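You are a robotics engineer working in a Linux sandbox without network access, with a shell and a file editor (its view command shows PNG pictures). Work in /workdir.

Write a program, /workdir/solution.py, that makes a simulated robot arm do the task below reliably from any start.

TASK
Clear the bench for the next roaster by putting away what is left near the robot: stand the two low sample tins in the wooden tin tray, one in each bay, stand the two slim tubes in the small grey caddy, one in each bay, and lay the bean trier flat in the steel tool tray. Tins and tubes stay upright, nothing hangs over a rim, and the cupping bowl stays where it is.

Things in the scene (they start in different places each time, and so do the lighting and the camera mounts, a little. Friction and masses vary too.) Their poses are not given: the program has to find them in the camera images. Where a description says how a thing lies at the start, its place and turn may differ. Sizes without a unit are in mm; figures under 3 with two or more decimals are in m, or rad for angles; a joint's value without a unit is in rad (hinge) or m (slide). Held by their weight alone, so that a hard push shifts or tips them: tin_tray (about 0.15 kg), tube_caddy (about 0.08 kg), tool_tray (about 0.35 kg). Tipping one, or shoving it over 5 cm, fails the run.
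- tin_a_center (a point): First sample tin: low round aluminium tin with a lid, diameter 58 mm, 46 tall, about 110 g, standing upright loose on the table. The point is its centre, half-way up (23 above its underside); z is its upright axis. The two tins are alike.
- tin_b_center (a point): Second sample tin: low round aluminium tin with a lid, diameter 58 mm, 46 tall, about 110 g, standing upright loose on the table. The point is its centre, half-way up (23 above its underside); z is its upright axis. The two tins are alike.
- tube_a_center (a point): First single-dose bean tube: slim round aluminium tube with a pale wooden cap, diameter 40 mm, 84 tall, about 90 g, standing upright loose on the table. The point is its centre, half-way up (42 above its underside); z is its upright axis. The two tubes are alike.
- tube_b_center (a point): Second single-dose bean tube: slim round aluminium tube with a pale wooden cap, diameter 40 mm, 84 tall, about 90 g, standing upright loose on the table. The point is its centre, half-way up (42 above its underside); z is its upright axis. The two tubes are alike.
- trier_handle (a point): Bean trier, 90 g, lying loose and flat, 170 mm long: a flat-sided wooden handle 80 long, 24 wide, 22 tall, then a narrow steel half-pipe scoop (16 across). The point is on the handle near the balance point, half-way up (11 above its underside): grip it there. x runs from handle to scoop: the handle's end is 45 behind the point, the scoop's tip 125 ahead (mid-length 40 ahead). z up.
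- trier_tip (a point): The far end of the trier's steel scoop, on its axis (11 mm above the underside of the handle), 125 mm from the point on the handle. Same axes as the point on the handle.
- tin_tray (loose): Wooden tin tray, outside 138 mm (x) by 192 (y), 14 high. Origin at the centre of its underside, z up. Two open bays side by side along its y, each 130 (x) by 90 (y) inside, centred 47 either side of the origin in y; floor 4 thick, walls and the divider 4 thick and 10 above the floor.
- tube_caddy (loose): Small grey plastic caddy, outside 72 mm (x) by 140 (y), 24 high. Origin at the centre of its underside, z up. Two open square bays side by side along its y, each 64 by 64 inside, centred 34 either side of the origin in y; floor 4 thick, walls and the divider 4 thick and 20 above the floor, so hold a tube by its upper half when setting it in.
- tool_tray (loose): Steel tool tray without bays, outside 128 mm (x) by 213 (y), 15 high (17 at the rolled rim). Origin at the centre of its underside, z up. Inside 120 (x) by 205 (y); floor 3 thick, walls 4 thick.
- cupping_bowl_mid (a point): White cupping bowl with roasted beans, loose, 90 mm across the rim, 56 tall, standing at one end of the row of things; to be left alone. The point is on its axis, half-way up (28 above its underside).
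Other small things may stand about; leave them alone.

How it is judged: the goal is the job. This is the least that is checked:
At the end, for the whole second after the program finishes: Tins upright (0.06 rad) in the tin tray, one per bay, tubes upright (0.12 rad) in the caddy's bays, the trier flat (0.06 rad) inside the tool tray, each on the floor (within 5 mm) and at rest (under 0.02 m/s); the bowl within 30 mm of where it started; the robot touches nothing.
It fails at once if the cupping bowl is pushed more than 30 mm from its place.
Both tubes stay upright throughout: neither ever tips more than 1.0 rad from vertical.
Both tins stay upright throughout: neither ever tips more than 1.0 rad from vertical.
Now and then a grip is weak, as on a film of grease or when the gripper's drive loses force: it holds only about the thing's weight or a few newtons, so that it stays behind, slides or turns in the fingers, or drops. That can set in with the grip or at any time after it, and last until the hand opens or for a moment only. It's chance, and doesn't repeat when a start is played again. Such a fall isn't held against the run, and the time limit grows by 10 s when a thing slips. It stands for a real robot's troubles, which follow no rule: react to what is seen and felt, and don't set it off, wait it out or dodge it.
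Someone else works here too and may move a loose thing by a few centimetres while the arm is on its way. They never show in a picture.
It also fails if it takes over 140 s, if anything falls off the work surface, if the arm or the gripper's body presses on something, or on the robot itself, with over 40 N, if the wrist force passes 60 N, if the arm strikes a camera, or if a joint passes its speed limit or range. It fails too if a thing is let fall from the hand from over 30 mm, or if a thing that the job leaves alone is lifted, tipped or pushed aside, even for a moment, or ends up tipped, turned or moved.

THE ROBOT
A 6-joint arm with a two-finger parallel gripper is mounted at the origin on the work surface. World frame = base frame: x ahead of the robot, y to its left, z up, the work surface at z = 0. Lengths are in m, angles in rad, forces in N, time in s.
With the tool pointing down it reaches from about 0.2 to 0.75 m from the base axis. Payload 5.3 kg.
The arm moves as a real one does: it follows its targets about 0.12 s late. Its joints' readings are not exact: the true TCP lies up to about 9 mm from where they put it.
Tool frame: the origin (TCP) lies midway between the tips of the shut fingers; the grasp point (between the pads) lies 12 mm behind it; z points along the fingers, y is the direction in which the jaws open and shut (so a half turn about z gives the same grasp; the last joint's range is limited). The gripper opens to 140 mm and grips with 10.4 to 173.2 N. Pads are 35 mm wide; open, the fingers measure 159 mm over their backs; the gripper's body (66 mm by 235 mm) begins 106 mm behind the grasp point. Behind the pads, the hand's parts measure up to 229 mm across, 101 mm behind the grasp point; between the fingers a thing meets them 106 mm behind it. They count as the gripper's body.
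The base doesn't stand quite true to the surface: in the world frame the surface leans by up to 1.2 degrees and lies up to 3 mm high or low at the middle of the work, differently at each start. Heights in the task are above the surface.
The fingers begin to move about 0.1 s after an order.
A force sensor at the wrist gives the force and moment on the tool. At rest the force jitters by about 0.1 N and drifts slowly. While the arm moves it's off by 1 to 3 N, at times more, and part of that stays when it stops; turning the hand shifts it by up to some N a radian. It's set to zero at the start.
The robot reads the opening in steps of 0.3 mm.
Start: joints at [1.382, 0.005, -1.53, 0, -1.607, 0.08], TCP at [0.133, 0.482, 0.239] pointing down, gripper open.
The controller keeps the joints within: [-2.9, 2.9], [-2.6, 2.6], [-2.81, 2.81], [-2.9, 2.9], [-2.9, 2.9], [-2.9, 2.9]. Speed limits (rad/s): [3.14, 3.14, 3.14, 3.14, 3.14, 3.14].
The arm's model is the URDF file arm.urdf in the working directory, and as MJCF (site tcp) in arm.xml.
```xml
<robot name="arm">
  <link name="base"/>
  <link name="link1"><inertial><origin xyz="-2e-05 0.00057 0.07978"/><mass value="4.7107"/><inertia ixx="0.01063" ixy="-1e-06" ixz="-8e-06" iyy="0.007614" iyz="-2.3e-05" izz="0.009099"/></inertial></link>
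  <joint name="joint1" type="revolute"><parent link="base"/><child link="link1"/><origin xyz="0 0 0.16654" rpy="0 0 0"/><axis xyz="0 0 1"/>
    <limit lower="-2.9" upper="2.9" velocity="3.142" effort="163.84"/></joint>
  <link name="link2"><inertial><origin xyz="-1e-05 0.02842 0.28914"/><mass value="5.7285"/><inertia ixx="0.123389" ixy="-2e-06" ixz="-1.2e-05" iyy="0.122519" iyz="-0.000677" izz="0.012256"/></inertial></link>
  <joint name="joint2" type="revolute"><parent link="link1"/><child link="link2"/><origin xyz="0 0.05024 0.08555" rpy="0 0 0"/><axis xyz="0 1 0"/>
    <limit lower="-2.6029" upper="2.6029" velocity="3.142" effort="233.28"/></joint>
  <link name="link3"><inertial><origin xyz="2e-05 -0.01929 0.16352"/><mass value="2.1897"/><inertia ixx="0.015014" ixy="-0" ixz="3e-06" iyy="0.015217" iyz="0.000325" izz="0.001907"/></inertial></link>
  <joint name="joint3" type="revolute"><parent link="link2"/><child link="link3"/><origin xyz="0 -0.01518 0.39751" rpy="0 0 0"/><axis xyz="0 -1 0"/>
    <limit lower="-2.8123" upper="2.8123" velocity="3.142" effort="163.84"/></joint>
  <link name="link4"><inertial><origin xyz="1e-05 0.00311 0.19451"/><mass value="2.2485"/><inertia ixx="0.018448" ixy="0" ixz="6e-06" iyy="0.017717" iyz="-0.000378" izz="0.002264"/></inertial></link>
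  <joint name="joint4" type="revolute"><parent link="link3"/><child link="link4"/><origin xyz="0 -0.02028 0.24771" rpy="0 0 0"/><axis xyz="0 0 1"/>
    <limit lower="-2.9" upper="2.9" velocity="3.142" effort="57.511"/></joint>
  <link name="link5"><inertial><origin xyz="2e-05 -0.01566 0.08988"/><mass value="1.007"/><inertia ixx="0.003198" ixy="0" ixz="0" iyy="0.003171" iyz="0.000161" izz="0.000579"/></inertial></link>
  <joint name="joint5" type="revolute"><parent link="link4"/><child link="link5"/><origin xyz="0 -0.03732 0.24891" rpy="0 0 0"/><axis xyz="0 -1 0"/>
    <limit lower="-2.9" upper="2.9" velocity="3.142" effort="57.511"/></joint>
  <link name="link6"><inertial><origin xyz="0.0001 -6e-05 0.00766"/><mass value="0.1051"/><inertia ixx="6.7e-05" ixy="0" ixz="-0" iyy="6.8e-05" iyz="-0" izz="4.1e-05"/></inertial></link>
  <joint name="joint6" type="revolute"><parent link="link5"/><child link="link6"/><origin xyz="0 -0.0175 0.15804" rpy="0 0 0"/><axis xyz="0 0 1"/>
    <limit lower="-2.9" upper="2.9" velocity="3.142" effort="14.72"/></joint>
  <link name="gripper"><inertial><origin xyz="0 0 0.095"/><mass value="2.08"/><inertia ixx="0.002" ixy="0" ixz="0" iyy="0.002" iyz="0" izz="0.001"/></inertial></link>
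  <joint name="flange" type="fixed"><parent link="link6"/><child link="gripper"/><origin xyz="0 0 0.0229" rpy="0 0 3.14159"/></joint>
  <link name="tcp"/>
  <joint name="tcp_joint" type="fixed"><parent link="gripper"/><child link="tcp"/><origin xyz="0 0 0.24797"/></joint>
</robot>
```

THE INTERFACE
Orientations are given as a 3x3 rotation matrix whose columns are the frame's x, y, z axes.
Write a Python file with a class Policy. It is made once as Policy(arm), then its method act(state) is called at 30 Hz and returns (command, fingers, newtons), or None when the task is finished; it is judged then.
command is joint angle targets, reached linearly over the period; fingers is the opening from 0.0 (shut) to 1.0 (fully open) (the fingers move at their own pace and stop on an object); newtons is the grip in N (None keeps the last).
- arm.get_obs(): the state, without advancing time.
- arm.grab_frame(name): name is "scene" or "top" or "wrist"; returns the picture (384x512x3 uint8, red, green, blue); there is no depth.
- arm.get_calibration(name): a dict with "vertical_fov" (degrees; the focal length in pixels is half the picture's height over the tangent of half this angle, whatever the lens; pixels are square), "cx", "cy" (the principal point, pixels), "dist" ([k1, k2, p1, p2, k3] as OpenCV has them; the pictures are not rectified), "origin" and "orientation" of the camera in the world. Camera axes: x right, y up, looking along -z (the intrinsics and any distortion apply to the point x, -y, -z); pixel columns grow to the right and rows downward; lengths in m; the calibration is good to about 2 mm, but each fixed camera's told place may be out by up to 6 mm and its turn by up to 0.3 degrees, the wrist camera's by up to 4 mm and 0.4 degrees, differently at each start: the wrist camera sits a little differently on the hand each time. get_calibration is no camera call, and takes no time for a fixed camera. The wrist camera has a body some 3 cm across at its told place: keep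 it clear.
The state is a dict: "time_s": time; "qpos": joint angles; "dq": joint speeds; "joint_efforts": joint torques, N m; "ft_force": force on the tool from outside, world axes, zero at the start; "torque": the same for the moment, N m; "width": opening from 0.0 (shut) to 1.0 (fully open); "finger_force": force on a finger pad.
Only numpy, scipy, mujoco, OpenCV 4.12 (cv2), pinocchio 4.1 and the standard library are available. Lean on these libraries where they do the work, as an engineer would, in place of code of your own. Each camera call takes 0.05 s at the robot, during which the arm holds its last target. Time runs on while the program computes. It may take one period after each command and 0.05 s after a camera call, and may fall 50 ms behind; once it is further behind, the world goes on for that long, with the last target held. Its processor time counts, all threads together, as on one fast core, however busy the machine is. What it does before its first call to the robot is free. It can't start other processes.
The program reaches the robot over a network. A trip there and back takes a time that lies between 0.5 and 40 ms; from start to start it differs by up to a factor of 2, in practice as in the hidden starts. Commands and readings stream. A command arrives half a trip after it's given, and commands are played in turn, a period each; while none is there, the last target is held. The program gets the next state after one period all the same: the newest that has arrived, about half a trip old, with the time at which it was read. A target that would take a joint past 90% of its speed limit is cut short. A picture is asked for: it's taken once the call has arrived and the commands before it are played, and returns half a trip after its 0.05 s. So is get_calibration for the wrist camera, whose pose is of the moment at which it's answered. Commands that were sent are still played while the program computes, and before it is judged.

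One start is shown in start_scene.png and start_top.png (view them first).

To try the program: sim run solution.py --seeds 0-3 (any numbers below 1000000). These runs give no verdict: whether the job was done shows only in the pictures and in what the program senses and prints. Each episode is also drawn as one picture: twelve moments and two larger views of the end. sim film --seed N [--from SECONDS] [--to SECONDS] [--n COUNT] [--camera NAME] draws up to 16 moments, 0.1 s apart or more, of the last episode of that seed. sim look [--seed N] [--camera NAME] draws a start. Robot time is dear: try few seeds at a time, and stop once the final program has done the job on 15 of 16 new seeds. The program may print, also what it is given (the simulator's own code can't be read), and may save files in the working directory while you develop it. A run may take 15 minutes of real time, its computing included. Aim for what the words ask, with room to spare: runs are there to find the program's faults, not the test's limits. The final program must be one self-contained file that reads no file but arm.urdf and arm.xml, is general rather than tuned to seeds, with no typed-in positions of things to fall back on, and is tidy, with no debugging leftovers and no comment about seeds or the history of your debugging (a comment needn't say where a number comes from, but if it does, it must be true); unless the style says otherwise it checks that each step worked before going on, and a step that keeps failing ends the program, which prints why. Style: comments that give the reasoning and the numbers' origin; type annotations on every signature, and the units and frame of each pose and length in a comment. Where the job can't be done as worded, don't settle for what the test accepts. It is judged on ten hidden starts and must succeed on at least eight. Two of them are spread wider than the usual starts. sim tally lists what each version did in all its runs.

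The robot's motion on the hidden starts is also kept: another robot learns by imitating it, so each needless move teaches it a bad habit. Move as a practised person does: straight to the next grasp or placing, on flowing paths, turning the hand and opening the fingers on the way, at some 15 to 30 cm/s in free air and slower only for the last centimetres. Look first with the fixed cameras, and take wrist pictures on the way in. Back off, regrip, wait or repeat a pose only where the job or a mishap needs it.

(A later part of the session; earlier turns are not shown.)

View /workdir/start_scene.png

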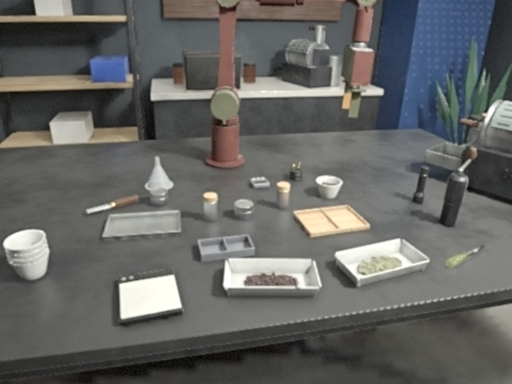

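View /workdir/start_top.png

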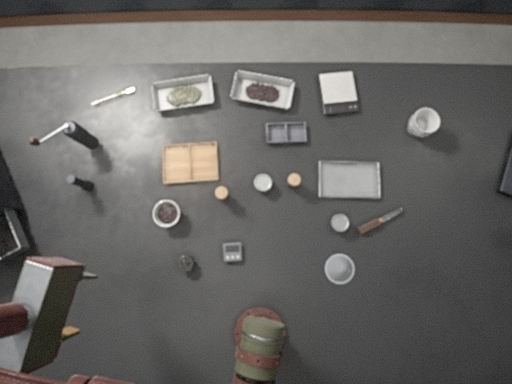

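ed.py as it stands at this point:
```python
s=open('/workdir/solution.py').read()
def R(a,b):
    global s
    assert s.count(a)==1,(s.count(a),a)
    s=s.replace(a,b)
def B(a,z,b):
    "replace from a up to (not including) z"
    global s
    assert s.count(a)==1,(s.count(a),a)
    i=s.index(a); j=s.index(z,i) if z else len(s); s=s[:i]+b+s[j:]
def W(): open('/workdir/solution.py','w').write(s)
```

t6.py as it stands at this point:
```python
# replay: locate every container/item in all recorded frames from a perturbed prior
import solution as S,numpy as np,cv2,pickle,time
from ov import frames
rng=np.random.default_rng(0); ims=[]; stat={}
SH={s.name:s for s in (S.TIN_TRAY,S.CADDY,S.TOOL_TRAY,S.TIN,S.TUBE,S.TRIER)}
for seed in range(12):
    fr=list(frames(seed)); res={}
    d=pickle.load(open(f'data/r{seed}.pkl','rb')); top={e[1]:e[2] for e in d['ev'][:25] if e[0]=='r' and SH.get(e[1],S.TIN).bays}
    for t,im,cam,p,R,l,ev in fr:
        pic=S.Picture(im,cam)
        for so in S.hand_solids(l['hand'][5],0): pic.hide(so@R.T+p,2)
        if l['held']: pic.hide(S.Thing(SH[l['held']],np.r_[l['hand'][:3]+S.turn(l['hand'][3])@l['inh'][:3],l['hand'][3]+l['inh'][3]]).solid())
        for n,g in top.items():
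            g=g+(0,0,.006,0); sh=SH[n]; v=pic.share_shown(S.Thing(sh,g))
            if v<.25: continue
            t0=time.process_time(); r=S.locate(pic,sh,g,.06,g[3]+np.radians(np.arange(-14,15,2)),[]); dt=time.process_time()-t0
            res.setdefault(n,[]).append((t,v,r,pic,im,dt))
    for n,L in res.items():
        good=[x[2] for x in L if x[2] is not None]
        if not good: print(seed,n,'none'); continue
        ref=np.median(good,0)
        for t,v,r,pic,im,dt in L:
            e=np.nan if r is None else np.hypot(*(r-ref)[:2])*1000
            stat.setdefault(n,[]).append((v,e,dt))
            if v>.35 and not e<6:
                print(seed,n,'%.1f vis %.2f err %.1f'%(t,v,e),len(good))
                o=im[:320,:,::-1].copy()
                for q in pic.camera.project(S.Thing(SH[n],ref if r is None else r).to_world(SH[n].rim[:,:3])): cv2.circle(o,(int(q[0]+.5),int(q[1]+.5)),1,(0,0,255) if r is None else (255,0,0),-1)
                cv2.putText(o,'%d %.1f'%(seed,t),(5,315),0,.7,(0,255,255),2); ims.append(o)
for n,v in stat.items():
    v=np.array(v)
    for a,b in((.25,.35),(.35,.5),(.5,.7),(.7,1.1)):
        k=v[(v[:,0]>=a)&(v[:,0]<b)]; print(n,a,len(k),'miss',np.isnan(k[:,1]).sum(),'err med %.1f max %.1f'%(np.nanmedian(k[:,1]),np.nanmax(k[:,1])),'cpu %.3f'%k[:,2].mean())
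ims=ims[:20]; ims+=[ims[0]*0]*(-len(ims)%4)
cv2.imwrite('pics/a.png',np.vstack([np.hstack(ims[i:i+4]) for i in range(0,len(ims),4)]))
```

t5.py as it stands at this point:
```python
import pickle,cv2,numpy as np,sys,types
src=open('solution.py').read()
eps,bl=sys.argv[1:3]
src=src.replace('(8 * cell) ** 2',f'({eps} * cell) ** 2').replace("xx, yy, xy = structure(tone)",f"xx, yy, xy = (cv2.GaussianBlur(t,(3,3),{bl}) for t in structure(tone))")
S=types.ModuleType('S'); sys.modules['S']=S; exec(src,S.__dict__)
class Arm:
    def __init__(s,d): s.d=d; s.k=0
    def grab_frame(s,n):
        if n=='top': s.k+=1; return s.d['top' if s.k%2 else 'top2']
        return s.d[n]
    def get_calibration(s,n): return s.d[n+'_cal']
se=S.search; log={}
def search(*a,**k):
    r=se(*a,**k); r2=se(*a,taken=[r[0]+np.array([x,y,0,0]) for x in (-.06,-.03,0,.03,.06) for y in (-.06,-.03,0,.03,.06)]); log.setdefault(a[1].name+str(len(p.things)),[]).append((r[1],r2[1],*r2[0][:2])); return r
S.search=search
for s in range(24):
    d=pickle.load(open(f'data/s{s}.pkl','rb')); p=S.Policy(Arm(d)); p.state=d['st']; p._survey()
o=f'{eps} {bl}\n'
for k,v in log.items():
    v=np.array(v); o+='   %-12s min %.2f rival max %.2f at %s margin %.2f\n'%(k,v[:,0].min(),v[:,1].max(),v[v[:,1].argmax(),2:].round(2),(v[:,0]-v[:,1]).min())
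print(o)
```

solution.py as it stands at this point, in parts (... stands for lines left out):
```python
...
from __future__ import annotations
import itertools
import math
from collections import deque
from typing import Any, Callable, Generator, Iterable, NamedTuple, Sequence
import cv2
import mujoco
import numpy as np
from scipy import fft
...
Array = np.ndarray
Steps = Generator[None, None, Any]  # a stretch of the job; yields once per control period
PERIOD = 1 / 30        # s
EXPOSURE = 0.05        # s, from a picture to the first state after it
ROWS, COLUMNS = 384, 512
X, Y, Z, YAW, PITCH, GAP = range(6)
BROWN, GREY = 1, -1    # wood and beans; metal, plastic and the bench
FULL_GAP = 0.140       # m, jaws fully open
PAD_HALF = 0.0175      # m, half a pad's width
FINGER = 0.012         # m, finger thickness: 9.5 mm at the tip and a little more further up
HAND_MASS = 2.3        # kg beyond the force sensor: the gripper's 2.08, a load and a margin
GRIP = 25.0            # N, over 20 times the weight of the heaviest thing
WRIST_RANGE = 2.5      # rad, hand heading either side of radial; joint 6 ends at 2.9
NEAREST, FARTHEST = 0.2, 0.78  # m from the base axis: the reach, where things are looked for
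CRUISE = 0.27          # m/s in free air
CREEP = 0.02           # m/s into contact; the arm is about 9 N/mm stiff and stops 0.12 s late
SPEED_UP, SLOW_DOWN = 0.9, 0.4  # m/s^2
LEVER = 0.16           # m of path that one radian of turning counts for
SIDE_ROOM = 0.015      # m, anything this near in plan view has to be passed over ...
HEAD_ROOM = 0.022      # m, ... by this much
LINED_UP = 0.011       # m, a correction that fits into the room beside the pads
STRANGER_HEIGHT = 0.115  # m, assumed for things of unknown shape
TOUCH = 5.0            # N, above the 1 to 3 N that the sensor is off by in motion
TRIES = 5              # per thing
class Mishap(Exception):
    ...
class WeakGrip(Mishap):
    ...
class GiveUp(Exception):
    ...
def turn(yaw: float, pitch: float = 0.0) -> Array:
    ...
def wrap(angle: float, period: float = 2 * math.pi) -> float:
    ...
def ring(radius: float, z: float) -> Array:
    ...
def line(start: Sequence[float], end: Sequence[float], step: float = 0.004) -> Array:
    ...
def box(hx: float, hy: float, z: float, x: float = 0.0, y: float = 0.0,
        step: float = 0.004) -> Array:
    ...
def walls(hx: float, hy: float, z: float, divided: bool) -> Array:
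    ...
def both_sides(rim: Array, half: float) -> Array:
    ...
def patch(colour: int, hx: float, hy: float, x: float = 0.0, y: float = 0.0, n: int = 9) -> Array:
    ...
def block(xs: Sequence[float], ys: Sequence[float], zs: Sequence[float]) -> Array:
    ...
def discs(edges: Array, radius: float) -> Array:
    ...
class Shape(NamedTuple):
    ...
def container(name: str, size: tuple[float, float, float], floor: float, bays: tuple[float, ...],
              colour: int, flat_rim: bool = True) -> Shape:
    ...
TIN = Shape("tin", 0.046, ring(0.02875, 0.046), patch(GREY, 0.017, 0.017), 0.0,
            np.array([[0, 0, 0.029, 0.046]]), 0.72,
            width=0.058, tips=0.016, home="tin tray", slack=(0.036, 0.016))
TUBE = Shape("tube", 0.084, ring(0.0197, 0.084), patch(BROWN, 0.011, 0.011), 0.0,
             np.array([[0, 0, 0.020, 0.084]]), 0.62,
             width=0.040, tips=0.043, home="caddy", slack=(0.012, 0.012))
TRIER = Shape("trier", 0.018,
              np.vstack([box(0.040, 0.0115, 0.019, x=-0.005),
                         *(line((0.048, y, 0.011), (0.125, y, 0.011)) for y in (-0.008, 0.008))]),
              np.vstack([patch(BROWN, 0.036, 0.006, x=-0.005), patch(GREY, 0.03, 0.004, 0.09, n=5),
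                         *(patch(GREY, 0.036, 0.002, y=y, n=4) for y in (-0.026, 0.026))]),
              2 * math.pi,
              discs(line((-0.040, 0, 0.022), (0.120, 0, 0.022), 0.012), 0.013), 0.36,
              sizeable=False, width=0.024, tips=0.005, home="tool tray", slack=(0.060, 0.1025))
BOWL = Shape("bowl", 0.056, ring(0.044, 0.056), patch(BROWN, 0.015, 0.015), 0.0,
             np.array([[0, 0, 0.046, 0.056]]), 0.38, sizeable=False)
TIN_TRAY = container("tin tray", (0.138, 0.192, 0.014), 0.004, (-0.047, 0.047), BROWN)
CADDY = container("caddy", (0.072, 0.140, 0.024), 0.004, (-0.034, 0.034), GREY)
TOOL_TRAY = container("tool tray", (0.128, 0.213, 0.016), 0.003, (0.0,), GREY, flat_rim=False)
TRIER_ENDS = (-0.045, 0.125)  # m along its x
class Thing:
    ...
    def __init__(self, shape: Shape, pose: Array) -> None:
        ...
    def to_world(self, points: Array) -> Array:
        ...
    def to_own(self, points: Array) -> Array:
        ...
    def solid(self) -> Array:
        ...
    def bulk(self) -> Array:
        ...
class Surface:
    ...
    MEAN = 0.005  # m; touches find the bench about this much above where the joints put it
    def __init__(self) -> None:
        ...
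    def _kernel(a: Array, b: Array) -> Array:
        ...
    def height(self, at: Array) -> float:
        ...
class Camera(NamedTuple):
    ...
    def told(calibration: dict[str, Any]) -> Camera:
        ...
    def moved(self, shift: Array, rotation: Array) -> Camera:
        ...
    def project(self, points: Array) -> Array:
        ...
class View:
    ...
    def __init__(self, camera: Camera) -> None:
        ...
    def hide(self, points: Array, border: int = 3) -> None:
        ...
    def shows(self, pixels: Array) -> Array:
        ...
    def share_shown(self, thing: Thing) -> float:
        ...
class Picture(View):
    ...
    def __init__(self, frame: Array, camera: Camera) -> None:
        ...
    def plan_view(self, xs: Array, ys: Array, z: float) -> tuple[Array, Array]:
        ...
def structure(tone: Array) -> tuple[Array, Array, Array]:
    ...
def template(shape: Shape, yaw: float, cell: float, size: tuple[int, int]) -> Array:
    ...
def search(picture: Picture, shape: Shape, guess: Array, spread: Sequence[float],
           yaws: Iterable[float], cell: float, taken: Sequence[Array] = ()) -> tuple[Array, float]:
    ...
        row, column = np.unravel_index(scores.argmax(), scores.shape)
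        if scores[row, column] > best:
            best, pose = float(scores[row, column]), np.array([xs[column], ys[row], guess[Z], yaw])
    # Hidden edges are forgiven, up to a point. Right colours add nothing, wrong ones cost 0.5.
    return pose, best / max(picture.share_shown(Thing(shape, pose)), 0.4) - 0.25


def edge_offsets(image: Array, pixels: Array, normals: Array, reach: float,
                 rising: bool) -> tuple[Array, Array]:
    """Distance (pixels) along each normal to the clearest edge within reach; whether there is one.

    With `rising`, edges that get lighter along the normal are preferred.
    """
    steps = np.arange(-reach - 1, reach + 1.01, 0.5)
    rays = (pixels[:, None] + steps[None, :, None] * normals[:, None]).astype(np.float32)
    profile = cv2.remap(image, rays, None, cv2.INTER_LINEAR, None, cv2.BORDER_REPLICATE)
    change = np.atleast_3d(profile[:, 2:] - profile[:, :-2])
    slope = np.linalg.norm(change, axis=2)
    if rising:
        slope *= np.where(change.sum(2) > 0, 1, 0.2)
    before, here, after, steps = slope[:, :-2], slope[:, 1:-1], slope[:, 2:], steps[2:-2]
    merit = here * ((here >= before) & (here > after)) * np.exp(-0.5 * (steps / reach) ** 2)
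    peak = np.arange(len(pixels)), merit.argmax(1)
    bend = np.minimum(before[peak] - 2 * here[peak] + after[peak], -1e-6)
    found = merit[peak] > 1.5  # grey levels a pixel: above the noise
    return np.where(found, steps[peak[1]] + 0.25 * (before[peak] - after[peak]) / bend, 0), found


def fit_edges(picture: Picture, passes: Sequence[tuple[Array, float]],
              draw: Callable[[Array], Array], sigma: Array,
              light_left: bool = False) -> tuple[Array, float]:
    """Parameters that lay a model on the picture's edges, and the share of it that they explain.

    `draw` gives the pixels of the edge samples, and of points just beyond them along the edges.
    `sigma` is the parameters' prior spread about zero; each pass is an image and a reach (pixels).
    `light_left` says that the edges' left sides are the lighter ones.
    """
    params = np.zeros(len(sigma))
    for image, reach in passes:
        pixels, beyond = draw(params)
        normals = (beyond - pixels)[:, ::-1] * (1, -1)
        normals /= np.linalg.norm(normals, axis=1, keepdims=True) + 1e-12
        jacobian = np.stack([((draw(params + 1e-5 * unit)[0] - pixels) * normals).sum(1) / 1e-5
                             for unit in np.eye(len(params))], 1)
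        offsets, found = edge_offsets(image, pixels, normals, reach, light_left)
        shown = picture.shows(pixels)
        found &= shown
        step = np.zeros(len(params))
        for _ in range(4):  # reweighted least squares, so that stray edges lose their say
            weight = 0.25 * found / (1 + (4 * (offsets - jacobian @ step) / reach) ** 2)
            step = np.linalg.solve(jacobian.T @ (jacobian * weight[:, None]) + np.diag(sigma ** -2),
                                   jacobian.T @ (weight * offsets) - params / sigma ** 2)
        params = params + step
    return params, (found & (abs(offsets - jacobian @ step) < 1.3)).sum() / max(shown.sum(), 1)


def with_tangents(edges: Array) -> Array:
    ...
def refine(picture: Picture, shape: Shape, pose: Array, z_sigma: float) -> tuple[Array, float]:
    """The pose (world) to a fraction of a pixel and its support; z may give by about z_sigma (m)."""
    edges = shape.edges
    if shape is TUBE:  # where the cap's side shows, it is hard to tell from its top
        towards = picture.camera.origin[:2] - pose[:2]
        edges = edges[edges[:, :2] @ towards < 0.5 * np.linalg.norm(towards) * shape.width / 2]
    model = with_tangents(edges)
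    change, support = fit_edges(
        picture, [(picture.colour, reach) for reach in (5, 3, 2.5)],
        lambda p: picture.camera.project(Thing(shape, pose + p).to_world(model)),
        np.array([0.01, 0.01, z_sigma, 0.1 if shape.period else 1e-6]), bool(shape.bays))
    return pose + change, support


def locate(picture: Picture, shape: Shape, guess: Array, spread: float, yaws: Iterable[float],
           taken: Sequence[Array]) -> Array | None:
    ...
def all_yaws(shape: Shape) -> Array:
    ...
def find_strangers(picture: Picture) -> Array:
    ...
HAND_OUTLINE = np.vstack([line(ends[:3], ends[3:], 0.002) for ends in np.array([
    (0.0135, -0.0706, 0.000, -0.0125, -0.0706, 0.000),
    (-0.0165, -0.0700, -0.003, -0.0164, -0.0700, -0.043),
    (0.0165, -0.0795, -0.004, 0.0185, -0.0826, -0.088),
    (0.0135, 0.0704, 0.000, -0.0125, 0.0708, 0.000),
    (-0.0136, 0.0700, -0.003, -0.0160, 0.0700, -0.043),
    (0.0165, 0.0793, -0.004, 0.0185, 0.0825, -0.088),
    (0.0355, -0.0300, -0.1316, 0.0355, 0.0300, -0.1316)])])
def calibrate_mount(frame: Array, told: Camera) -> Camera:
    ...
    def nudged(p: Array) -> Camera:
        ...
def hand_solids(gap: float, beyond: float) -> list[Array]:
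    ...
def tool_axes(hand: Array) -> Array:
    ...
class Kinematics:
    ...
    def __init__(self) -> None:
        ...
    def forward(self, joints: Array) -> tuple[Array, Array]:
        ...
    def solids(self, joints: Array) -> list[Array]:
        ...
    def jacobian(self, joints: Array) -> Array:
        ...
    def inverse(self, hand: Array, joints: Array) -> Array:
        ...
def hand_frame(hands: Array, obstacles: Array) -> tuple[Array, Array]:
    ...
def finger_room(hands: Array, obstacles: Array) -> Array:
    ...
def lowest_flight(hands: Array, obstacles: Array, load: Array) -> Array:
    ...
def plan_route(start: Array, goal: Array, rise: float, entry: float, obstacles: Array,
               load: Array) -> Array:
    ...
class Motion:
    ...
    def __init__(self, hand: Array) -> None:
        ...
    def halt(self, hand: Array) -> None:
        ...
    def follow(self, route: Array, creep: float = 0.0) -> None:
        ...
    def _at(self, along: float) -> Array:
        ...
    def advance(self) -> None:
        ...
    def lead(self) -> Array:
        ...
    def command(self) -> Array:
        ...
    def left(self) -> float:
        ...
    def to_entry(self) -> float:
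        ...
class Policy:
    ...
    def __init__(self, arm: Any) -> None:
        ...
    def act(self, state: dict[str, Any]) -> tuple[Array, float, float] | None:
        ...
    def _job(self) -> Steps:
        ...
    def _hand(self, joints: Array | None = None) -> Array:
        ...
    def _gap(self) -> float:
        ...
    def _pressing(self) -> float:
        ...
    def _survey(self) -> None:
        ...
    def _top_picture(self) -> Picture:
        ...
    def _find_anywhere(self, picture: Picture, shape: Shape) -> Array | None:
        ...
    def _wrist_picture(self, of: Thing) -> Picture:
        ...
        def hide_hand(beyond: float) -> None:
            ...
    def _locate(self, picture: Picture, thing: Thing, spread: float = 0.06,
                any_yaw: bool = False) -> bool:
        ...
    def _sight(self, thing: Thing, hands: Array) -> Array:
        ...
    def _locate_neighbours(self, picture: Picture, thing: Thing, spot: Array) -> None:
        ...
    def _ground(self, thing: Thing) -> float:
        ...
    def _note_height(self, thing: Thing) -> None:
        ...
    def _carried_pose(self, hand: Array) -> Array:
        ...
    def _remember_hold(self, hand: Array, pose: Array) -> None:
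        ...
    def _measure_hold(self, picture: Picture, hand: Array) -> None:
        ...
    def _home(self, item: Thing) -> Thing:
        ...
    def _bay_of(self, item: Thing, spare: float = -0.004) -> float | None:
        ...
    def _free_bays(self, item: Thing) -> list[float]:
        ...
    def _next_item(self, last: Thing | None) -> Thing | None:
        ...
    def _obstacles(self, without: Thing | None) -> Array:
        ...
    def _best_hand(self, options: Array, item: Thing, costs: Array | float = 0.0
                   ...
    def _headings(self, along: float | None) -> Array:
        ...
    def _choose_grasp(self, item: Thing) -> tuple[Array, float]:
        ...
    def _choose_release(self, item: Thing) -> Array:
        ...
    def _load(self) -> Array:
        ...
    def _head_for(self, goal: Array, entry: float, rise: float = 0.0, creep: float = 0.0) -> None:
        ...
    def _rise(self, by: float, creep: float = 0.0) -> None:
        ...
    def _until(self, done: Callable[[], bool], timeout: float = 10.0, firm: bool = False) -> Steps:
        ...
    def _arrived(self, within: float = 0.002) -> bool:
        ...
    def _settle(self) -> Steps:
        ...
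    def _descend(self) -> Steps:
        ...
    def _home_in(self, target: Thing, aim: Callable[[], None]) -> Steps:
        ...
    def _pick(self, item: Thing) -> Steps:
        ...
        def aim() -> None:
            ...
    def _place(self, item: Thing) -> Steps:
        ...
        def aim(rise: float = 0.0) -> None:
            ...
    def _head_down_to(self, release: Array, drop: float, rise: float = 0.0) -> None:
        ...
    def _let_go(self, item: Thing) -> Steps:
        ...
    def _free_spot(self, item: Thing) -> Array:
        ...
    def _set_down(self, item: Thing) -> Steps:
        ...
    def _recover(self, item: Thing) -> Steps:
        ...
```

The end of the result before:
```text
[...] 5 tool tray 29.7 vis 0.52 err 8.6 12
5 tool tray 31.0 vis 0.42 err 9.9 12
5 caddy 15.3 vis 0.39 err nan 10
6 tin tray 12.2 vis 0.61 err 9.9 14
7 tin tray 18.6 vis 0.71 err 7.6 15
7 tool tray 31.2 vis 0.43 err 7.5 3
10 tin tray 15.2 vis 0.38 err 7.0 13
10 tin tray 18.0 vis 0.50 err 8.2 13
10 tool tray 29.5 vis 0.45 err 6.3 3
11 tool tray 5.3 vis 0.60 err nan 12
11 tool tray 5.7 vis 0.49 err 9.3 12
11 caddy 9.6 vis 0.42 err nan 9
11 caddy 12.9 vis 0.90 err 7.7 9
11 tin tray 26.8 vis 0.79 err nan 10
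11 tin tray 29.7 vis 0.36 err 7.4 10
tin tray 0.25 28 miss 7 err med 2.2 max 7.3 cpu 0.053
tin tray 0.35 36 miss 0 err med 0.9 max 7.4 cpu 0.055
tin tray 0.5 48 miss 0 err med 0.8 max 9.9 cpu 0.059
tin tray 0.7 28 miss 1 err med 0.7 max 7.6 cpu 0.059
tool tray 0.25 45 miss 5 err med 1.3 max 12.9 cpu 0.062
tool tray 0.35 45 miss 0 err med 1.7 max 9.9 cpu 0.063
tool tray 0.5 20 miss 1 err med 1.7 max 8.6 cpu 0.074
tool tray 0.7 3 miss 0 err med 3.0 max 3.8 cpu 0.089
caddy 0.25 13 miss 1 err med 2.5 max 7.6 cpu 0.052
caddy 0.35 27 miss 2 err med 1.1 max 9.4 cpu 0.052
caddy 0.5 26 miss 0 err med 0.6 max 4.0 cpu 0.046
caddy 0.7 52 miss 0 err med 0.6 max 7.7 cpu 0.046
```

```bash
cd /workdir; cp solution.py v1.py; python - <<'E'
from ed import *
B("def edge_offsets","    before, here, after",'''def edge_offsets(image: Array, pixels: Array, normals: Array, reach: float,
                 ridge: int) -> tuple[Array, Array]:
    """Distance (pixels) along each normal to the clearest edge within reach; whether there is one.

    If `ridge` is not 0, a light line that many pixels wide is looked for instead of an edge.
    """
    skip = 2 * ridge or 1  # half pixels to either side, for the contrast
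    steps = np.arange(-2 * reach - skip - 1, 2 * reach + skip + 1.5) / 2
    rays = (pixels[:, None] + steps[None, :, None] * normals[:, None]).astype(np.float32)
    profile = np.atleast_3d(cv2.remap(image, rays, None, cv2.INTER_LINEAR, None, cv2.BORDER_REPLICATE))
    left, right = profile[:, :-2 * skip], profile[:, 2 * skip:]
    if ridge:
        middle = profile[:, skip:-skip]
        slope = (middle - 0.25 * np.minimum(left, right) - 0.75 * np.maximum(left, right)).mean(2)
    else:
        slope = np.linalg.norm(right - left, axis=2)
''')
R("slope[:, 2:], steps[2:-2]","slope[:, 2:], steps[skip + 1:-skip - 1]")
R("light_left: bool = False)","ridge: int = 0)")
R("    `light_left` says that the edges' left sides are the lighter ones.\n","    For `ridge` see edge_offsets.\n")
R("reach, light_left)","reach, ridge)")
R("    edges = shape.edges\n    if shape is TUBE:","""    edges, ridge = shape.edges, 0
    if shape.bays:  # the middle of a rim stays put in a blurred picture, while its edges spread
        distance = math.dist(picture.camera.origin, pose[:3])
        edges, ridge = shape.rim, max(2, round(0.004 * picture.camera.focal / distance))
    if shape is TUBE:""")
R("bool(shape.bays))","ridge)")
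R("for reach in (5, 3, 2.5)]","for reach in (6 + ridge, 4, 2.5)]")
W()
s=open('t6.py').read()
s=s.replace("append((v,e,dt))","append((v,e,dt,np.nan if r is None else 1000*(r-ref)[2]))").replace("'cpu %.3f'%k[:,2].mean())","'cpu %.3f zsd %.1f'%(k[:,2].mean(),np.nanstd(k[:,3])))").replace("        ref=np.median(good,0)","        ref=np.median(good,0); print('REF',seed,n,ref.round(4))")
open('t6.py','w').write(s)
E
OMP_NUM_THREADS=1 python t6.py > o1; grep -v REF o1; python - <<'E'
import pickle,numpy as np,sys
sys.path.insert(0,'/workdir')
# heights from contact at placing vs. from vision
refs={}
for l in open('/workdir/o1'):
    if l.startswith('REF'):
        a,b=l.split('['); a=a.split(); refs[int(a[1]),' '.join(a[2:])]=np.array(b.strip(']\n ').split(),float)
for s in range(12):
    d=pickle.load(open(f'/workdir/data/r{s}.pkl','rb')); L=d['log']; o=''
    for a,b in zip(L,L[1:]):
        if a['held'] and not b['held'] and a['held']!='trier':
            n={'tin':'tin tray','tube':'caddy'}[a['held']]; r=refs.get((s,n))
            if r is not None and np.hypot(*(r[:2]-b['hand'][:2]))<.07: o+=' %s %.1f'%(a['held'],1000*(b['hand'][2]+a['inh'][2]-.004-r[2]))
    print(s,o)
E
```

View /workdir/pics/a.png

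```text
1 tool tray 18.3 vis 0.41 err 14.0 8
3 tool tray 30.6 vis 0.45 err 14.0 12
4 tool tray 29.9 vis 0.62 err 9.8 11
5 tool tray 2.2 vis 0.58 err 9.0 10
5 tool tray 2.7 vis 0.45 err 7.8 10
5 tool tray 29.3 vis 0.48 err 9.1 10
5 tool tray 29.7 vis 0.52 err 9.6 10
5 tool tray 31.0 vis 0.42 err nan 10
5 tin tray 4.8 vis 0.78 err 11.1 13
5 tin tray 5.3 vis 0.66 err 9.5 13
5 tin tray 6.7 vis 0.60 err 8.7 13
5 tin tray 23.8 vis 0.72 err 8.1 13
5 caddy 15.3 vis 0.39 err nan 10
6 tin tray 12.2 vis 0.61 err 10.3 15
6 tin tray 14.0 vis 0.71 err 10.2 15
7 tool tray 31.2 vis 0.43 err nan 2
10 tool tray 29.5 vis 0.45 err 6.4 3
11 caddy 9.6 vis 0.42 err nan 9
tin tray 0.25 28 miss 6 err med 1.3 max 8.3 cpu 0.049 zsd 1.0
tin tray 0.35 36 miss 0 err med 0.7 max 3.3 cpu 0.050 zsd 1.2
tin tray 0.5 48 miss 0 err med 0.9 max 10.3 cpu 0.052 zsd 1.0
tin tray 0.7 28 miss 0 err med 1.0 max 11.1 cpu 0.050 zsd 1.0
tool tray 0.25 45 miss 6 err med 1.5 max 22.9 cpu 0.051 zsd 0.0
tool tray 0.35 45 miss 2 err med 1.3 max 14.0 cpu 0.056 zsd 0.0
tool tray 0.5 20 miss 0 err med 1.7 max 9.8 cpu 0.050 zsd 0.0
tool tray 0.7 3 miss 0 err med 0.4 max 1.4 cpu 0.069 zsd 0.0
caddy 0.25 13 miss 1 err med 1.2 max 3.5 cpu 0.047 zsd 1.8
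caddy 0.35 27 miss 2 err med 0.8 max 3.9 cpu 0.045 zsd 1.4
caddy 0.5 26 miss 0 err med 0.6 max 2.8 cpu 0.042 zsd 0.9
caddy 0.7 52 miss 0 err med 0.7 max 5.5 cpu 0.043 zsd 1.2
0  tin -3.2 tube 0.4 tube -0.1 tin -3.0
1  tube -3.7 tin -2.4 tin -3.6 tube -1.5
2  tin -4.8 tube -3.6 tube -4.8 tin -2.1
3  tube -1.7 tin -2.5 tin -3.7 tube -4.1
4  tube -0.6 tin -1.1 tin -4.6 tube -4.8
5  tin -4.3 tube -3.9 tube 1.9 tin -1.9
6  tube -0.2 tin -3.6 tin -2.7 tube -0.5
7  tin -2.4 tube 2.0 tin -2.7 tube 2.1
8 
9  tin -5.4 tube -4.0 tin -4.8 tube -4.2
10  tin -3.8 tin -2.0 tube -0.5 tube -0.3
11  tube -5.8 tube -3.3 tin -3.9 tin -2.9
```

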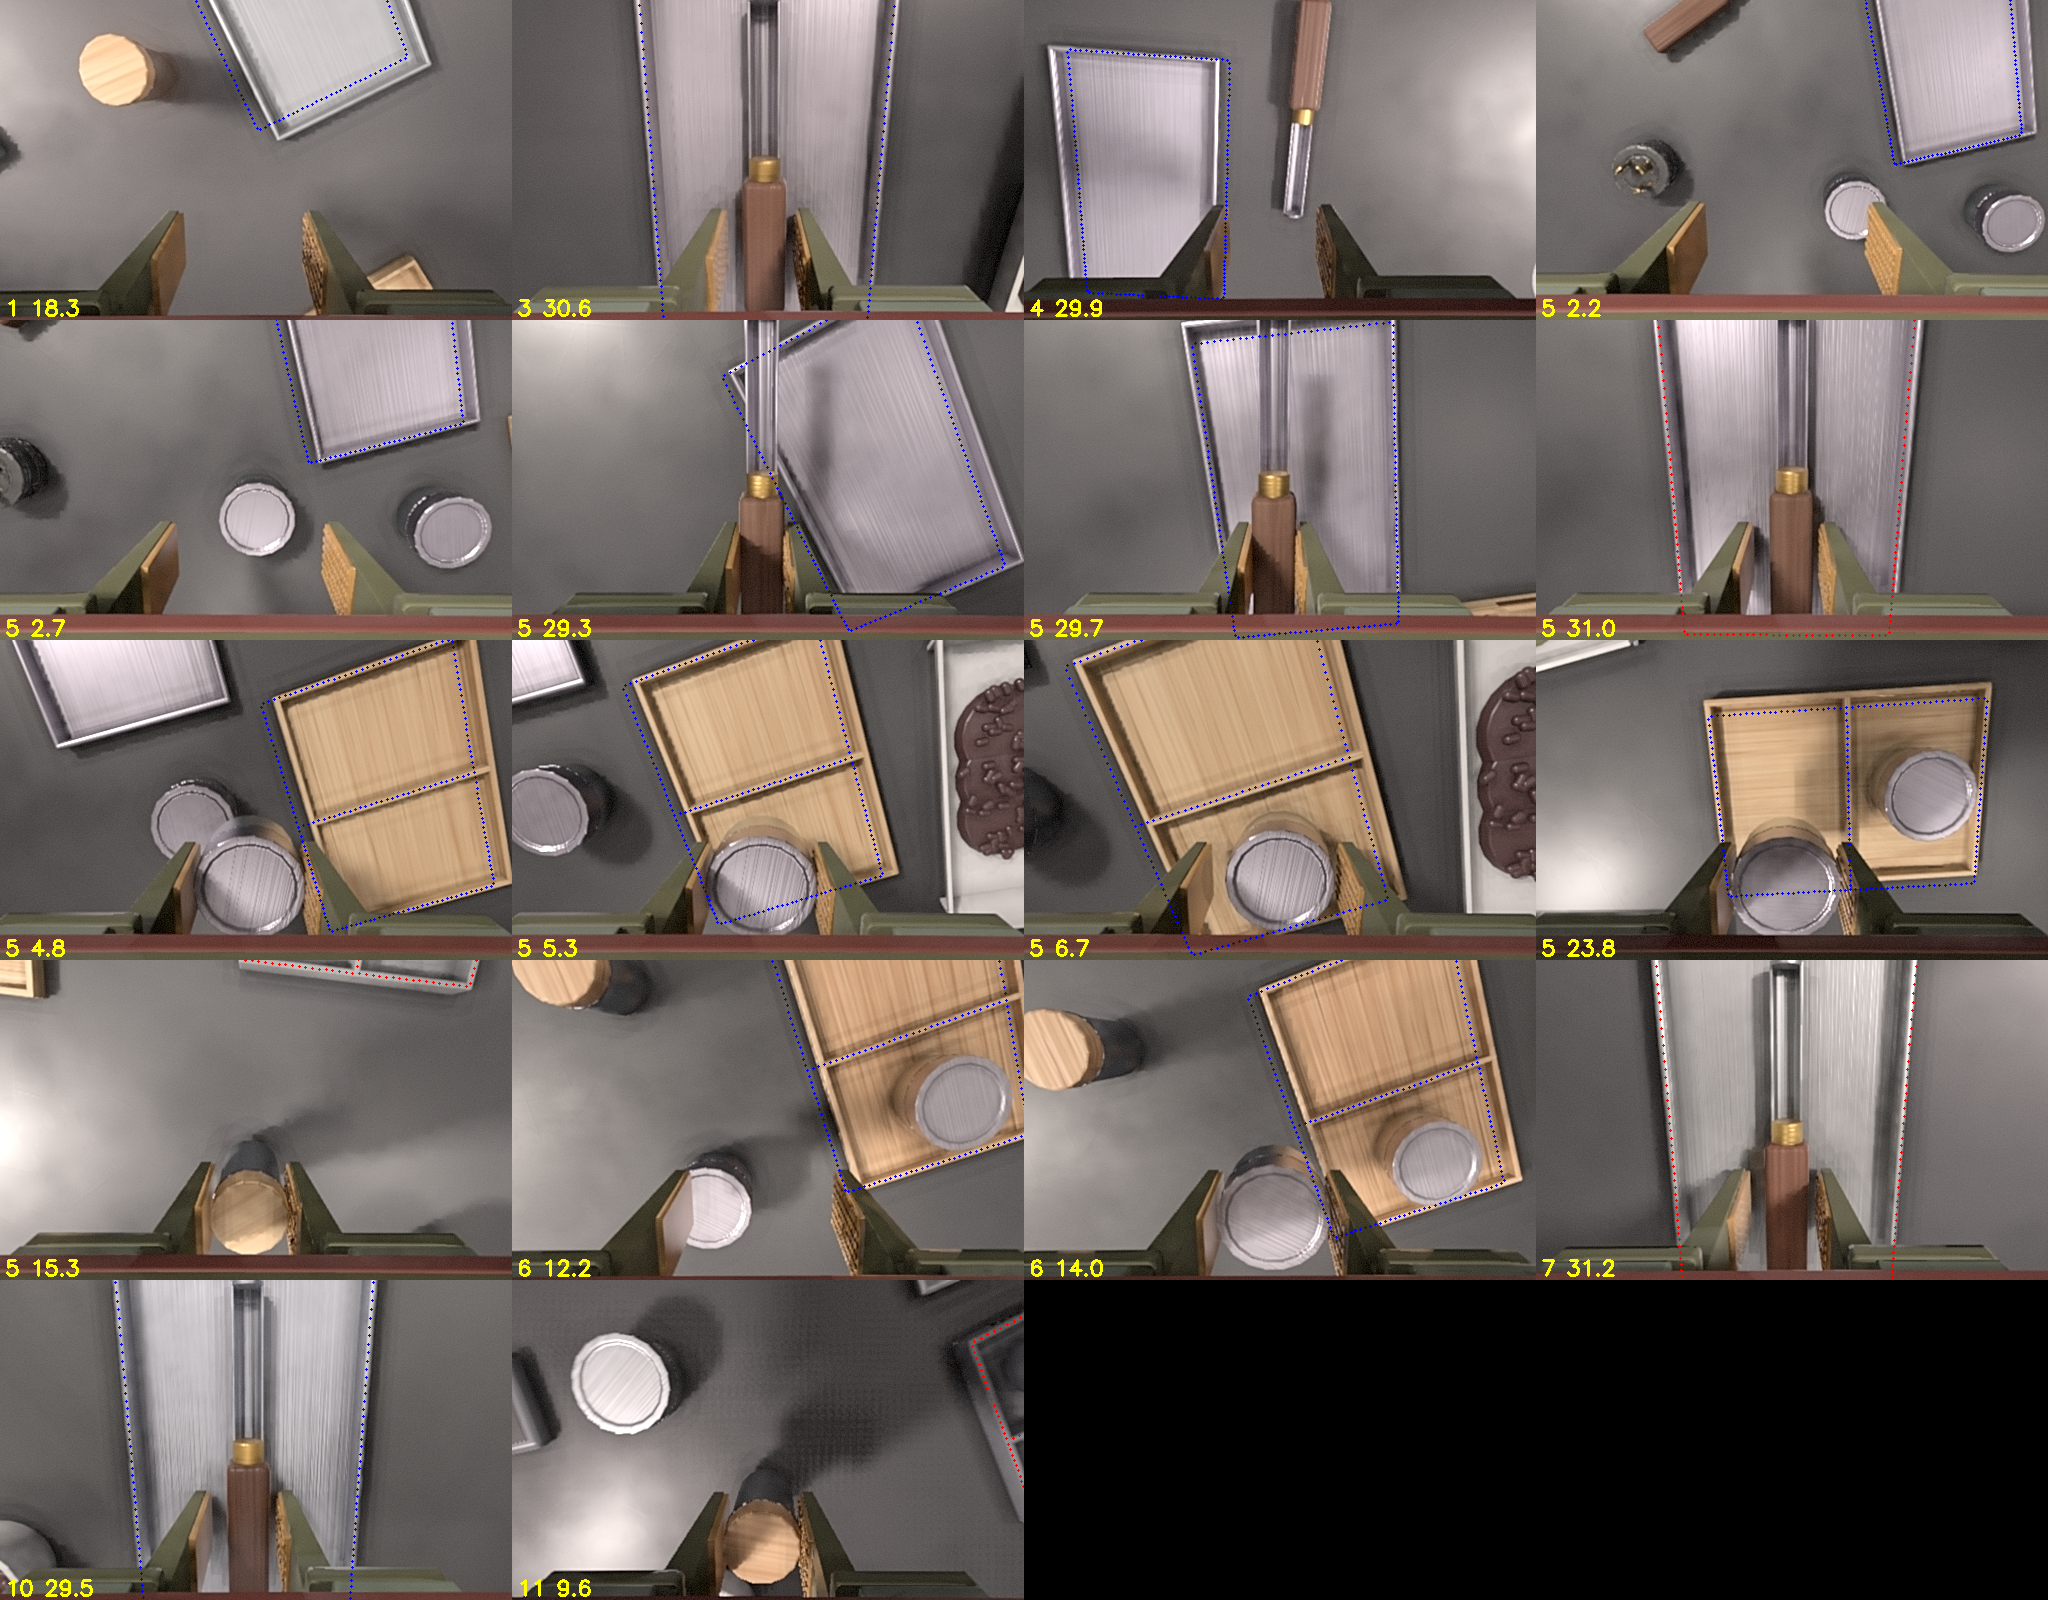

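```bash
cd /workdir; python - <<'E'
from ed import *
R("to the clearest edge within reach; whether there is one.","to the clearest edge within reach, and its strength.")
R('''    found = merit[peak] > 1.5  # grey levels a pixel: above the noise
    return np.where(found, steps[peak[1]] + 0.25 * (before[peak] - after[peak]) / bend, 0), found
''','''    shift = np.clip(0.25 * (before[peak] - after[peak]) / bend, -0.25, 0.25)
    return steps[peak[1]] + shift, np.clip(merit[peak] / 10, 0, 1)  # 10 grey levels are plain to see
''')
R("offsets, found = edge_offsets","offsets, strength = edge_offsets")
R("        found &= shown\n","        strength *= shown\n")
R("0.25 * found /","0.25 * strength /")
R("(found & (abs(offsets - jacobian @ step) < 1.3)).sum()","strength[abs(offsets - jacobian @ step) < 1.3].sum()")
B("    if shape.bays:  # the middle","    if shape is TUBE:","""    rim_pixels = round(0.004 * picture.camera.focal / math.dist(picture.camera.origin, pose[:3]))
    if shape.bays and rim_pixels >= 3:  # a rim's middle stays put in blur, while its edges spread
        edges, ridge = shape.rim, rim_pixels
    elif shape.bays:  # from afar only the outer edge is resolved
        edges = box(*shape.edges[:, :3].max(0))
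""")
R("for reach in (6 + ridge, 4, 2.5)]","for reach in (1.5 + 1.5 * rim_pixels, 2.5, 2.5)]")
W()
s=open('t6.py').read()
s=s.replace("top={e[1]:e[2] for e in d['ev'][:25] if e[0]=='r' and SH.get(e[1],S.TIN).bays}","""top={}
    class Arm:
        it=iter([x[2] for x in d['rec']])
        def grab_frame(s,n): return next(s.it)
        get_calibration=grab_frame
    P=S.Policy(Arm()); P.state=d['log'][0]['st']; P._survey(); top={t.shape.name:t.pose-(0,0,.005,0) for t in P.things if t.shape.bays}""")
s=s.replace("print('REF',seed,n,ref.round(4))","print('REF',seed,n,ref.round(4)); print('TOP',seed,n,((ref-top[n])*1000).round(0),end='   ')")
s=s.replace("print('REF',seed,n,ref.round(4)); ","")
open('t6.py','w').write(s)
E
OMP_NUM_THREADS=1 python t6.py
```

```text
TOP 0 tin tray [-2. -3.  9. 12.]   TOP 0 tool tray [-0. -3.  6. -3.]   TOP 0 caddy [ 1.  0. 10. -6.]   TOP 1 tool tray [12. -9.  6. -3.]   TOP 1 caddy [ 15.  -6.   5. -14.]   TOP 1 tin tray [ 11. -12.   7.  -2.]   TOP 2 tin tray [-1.  2.  9.  5.]   TOP 2 caddy [ -0.   1.   6. -13.]   TOP 2 tool tray [-1. -5.  6. 19.]   TOP 3 caddy [7. 7. 7. 4.]   3 caddy 18.3 vis 0.40 err nan 11
3 caddy 19.9 vis 0.38 err nan 11
3 caddy 19.9 vis 0.38 err nan 11
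3 caddy 22.6 vis 0.36 err nan 11
TOP 3 tool tray [  2.  -1.   6. -11.]   TOP 3 tin tray [ 2.  1.  4. 10.]   TOP 4 tin tray [ 8.  0.  7. -4.]   TOP 4 caddy [10. -3.  7. -3.]   TOP 4 tool tray [10. -5.  6. -3.]   TOP 5 tool tray [ 3. -2.  6. 23.]   5 tool tray 31.0 vis 0.42 err nan 10
TOP 5 tin tray [9. 0. 6. 4.]   TOP 5 caddy [10. -5.  2. -5.]   5 caddy 15.3 vis 0.38 err nan 10
TOP 6 tin tray [ 8. -1.  7.  9.]   TOP 6 caddy [ 3. -4.  7. 10.]   TOP 6 tool tray [  6.   0.   6. -23.]   TOP 7 caddy [ 7.  2. 12. 13.]   7 caddy 26.7 vis 0.36 err nan 11
TOP 7 tin tray [ 4. -1.  9. -3.]   TOP 7 tool tray [ 3. -4.  6.  1.]   7 tool tray 31.2 vis 0.44 err nan 2
TOP 8 tin tray [ 8.  3.  7. -4.]   TOP 8 tool tray [  6.   1.   6. -21.]   TOP 9 tin tray [ 0. -4.  5.  0.]   TOP 9 tool tray [-3. -4.  6.  1.]   TOP 9 caddy [  0.  -1.   3. -28.]   TOP 10 caddy [ 4.  2.  9. 10.]   TOP 10 tin tray [ 8. -3.  5.  1.]   TOP 10 tool tray [ 3. -6.  6. 11.]   10 tool tray 29.5 vis 0.45 err 6.5 3
TOP 11 tool tray [15. -3.  6. -4.]   TOP 11 caddy [  8.  -4.   8. -14.]   11 caddy 9.6 vis 0.39 err nan 9
TOP 11 tin tray [17.  1.  3. -4.]   tin tray 0.25 29 miss 6 err med 1.1 max 3.2 cpu 0.049 zsd 1.1
tin tray 0.35 32 miss 0 err med 0.7 max 3.3 cpu 0.050 zsd 1.2
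tin tray 0.5 51 miss 0 err med 0.8 max 2.7 cpu 0.047 zsd 0.9
tin tray 0.7 28 miss 0 err med 0.8 max 3.2 cpu 0.049 zsd 1.0
tool tray 0.25 44 miss 4 err med 0.6 max 4.0 cpu 0.052 zsd 0.0
tool tray 0.35 45 miss 2 err med 1.2 max 6.5 cpu 0.056 zsd 0.0
tool tray 0.5 21 miss 0 err med 1.5 max 3.4 cpu 0.057 zsd 0.0
tool tray 0.7 2 miss 0 err med 0.5 max 0.7 cpu 0.072 zsd 0.0
caddy 0.25 12 miss 2 err med 1.6 max 3.5 cpu 0.044 zsd 1.5
caddy 0.35 30 miss 7 err med 0.8 max 4.1 cpu 0.047 zsd 1.8
caddy 0.5 23 miss 0 err med 0.6 max 2.8 cpu 0.041 zsd 0.9
caddy 0.7 53 miss 0 err med 0.7 max 5.5 cpu 0.045 zsd 1.2
```

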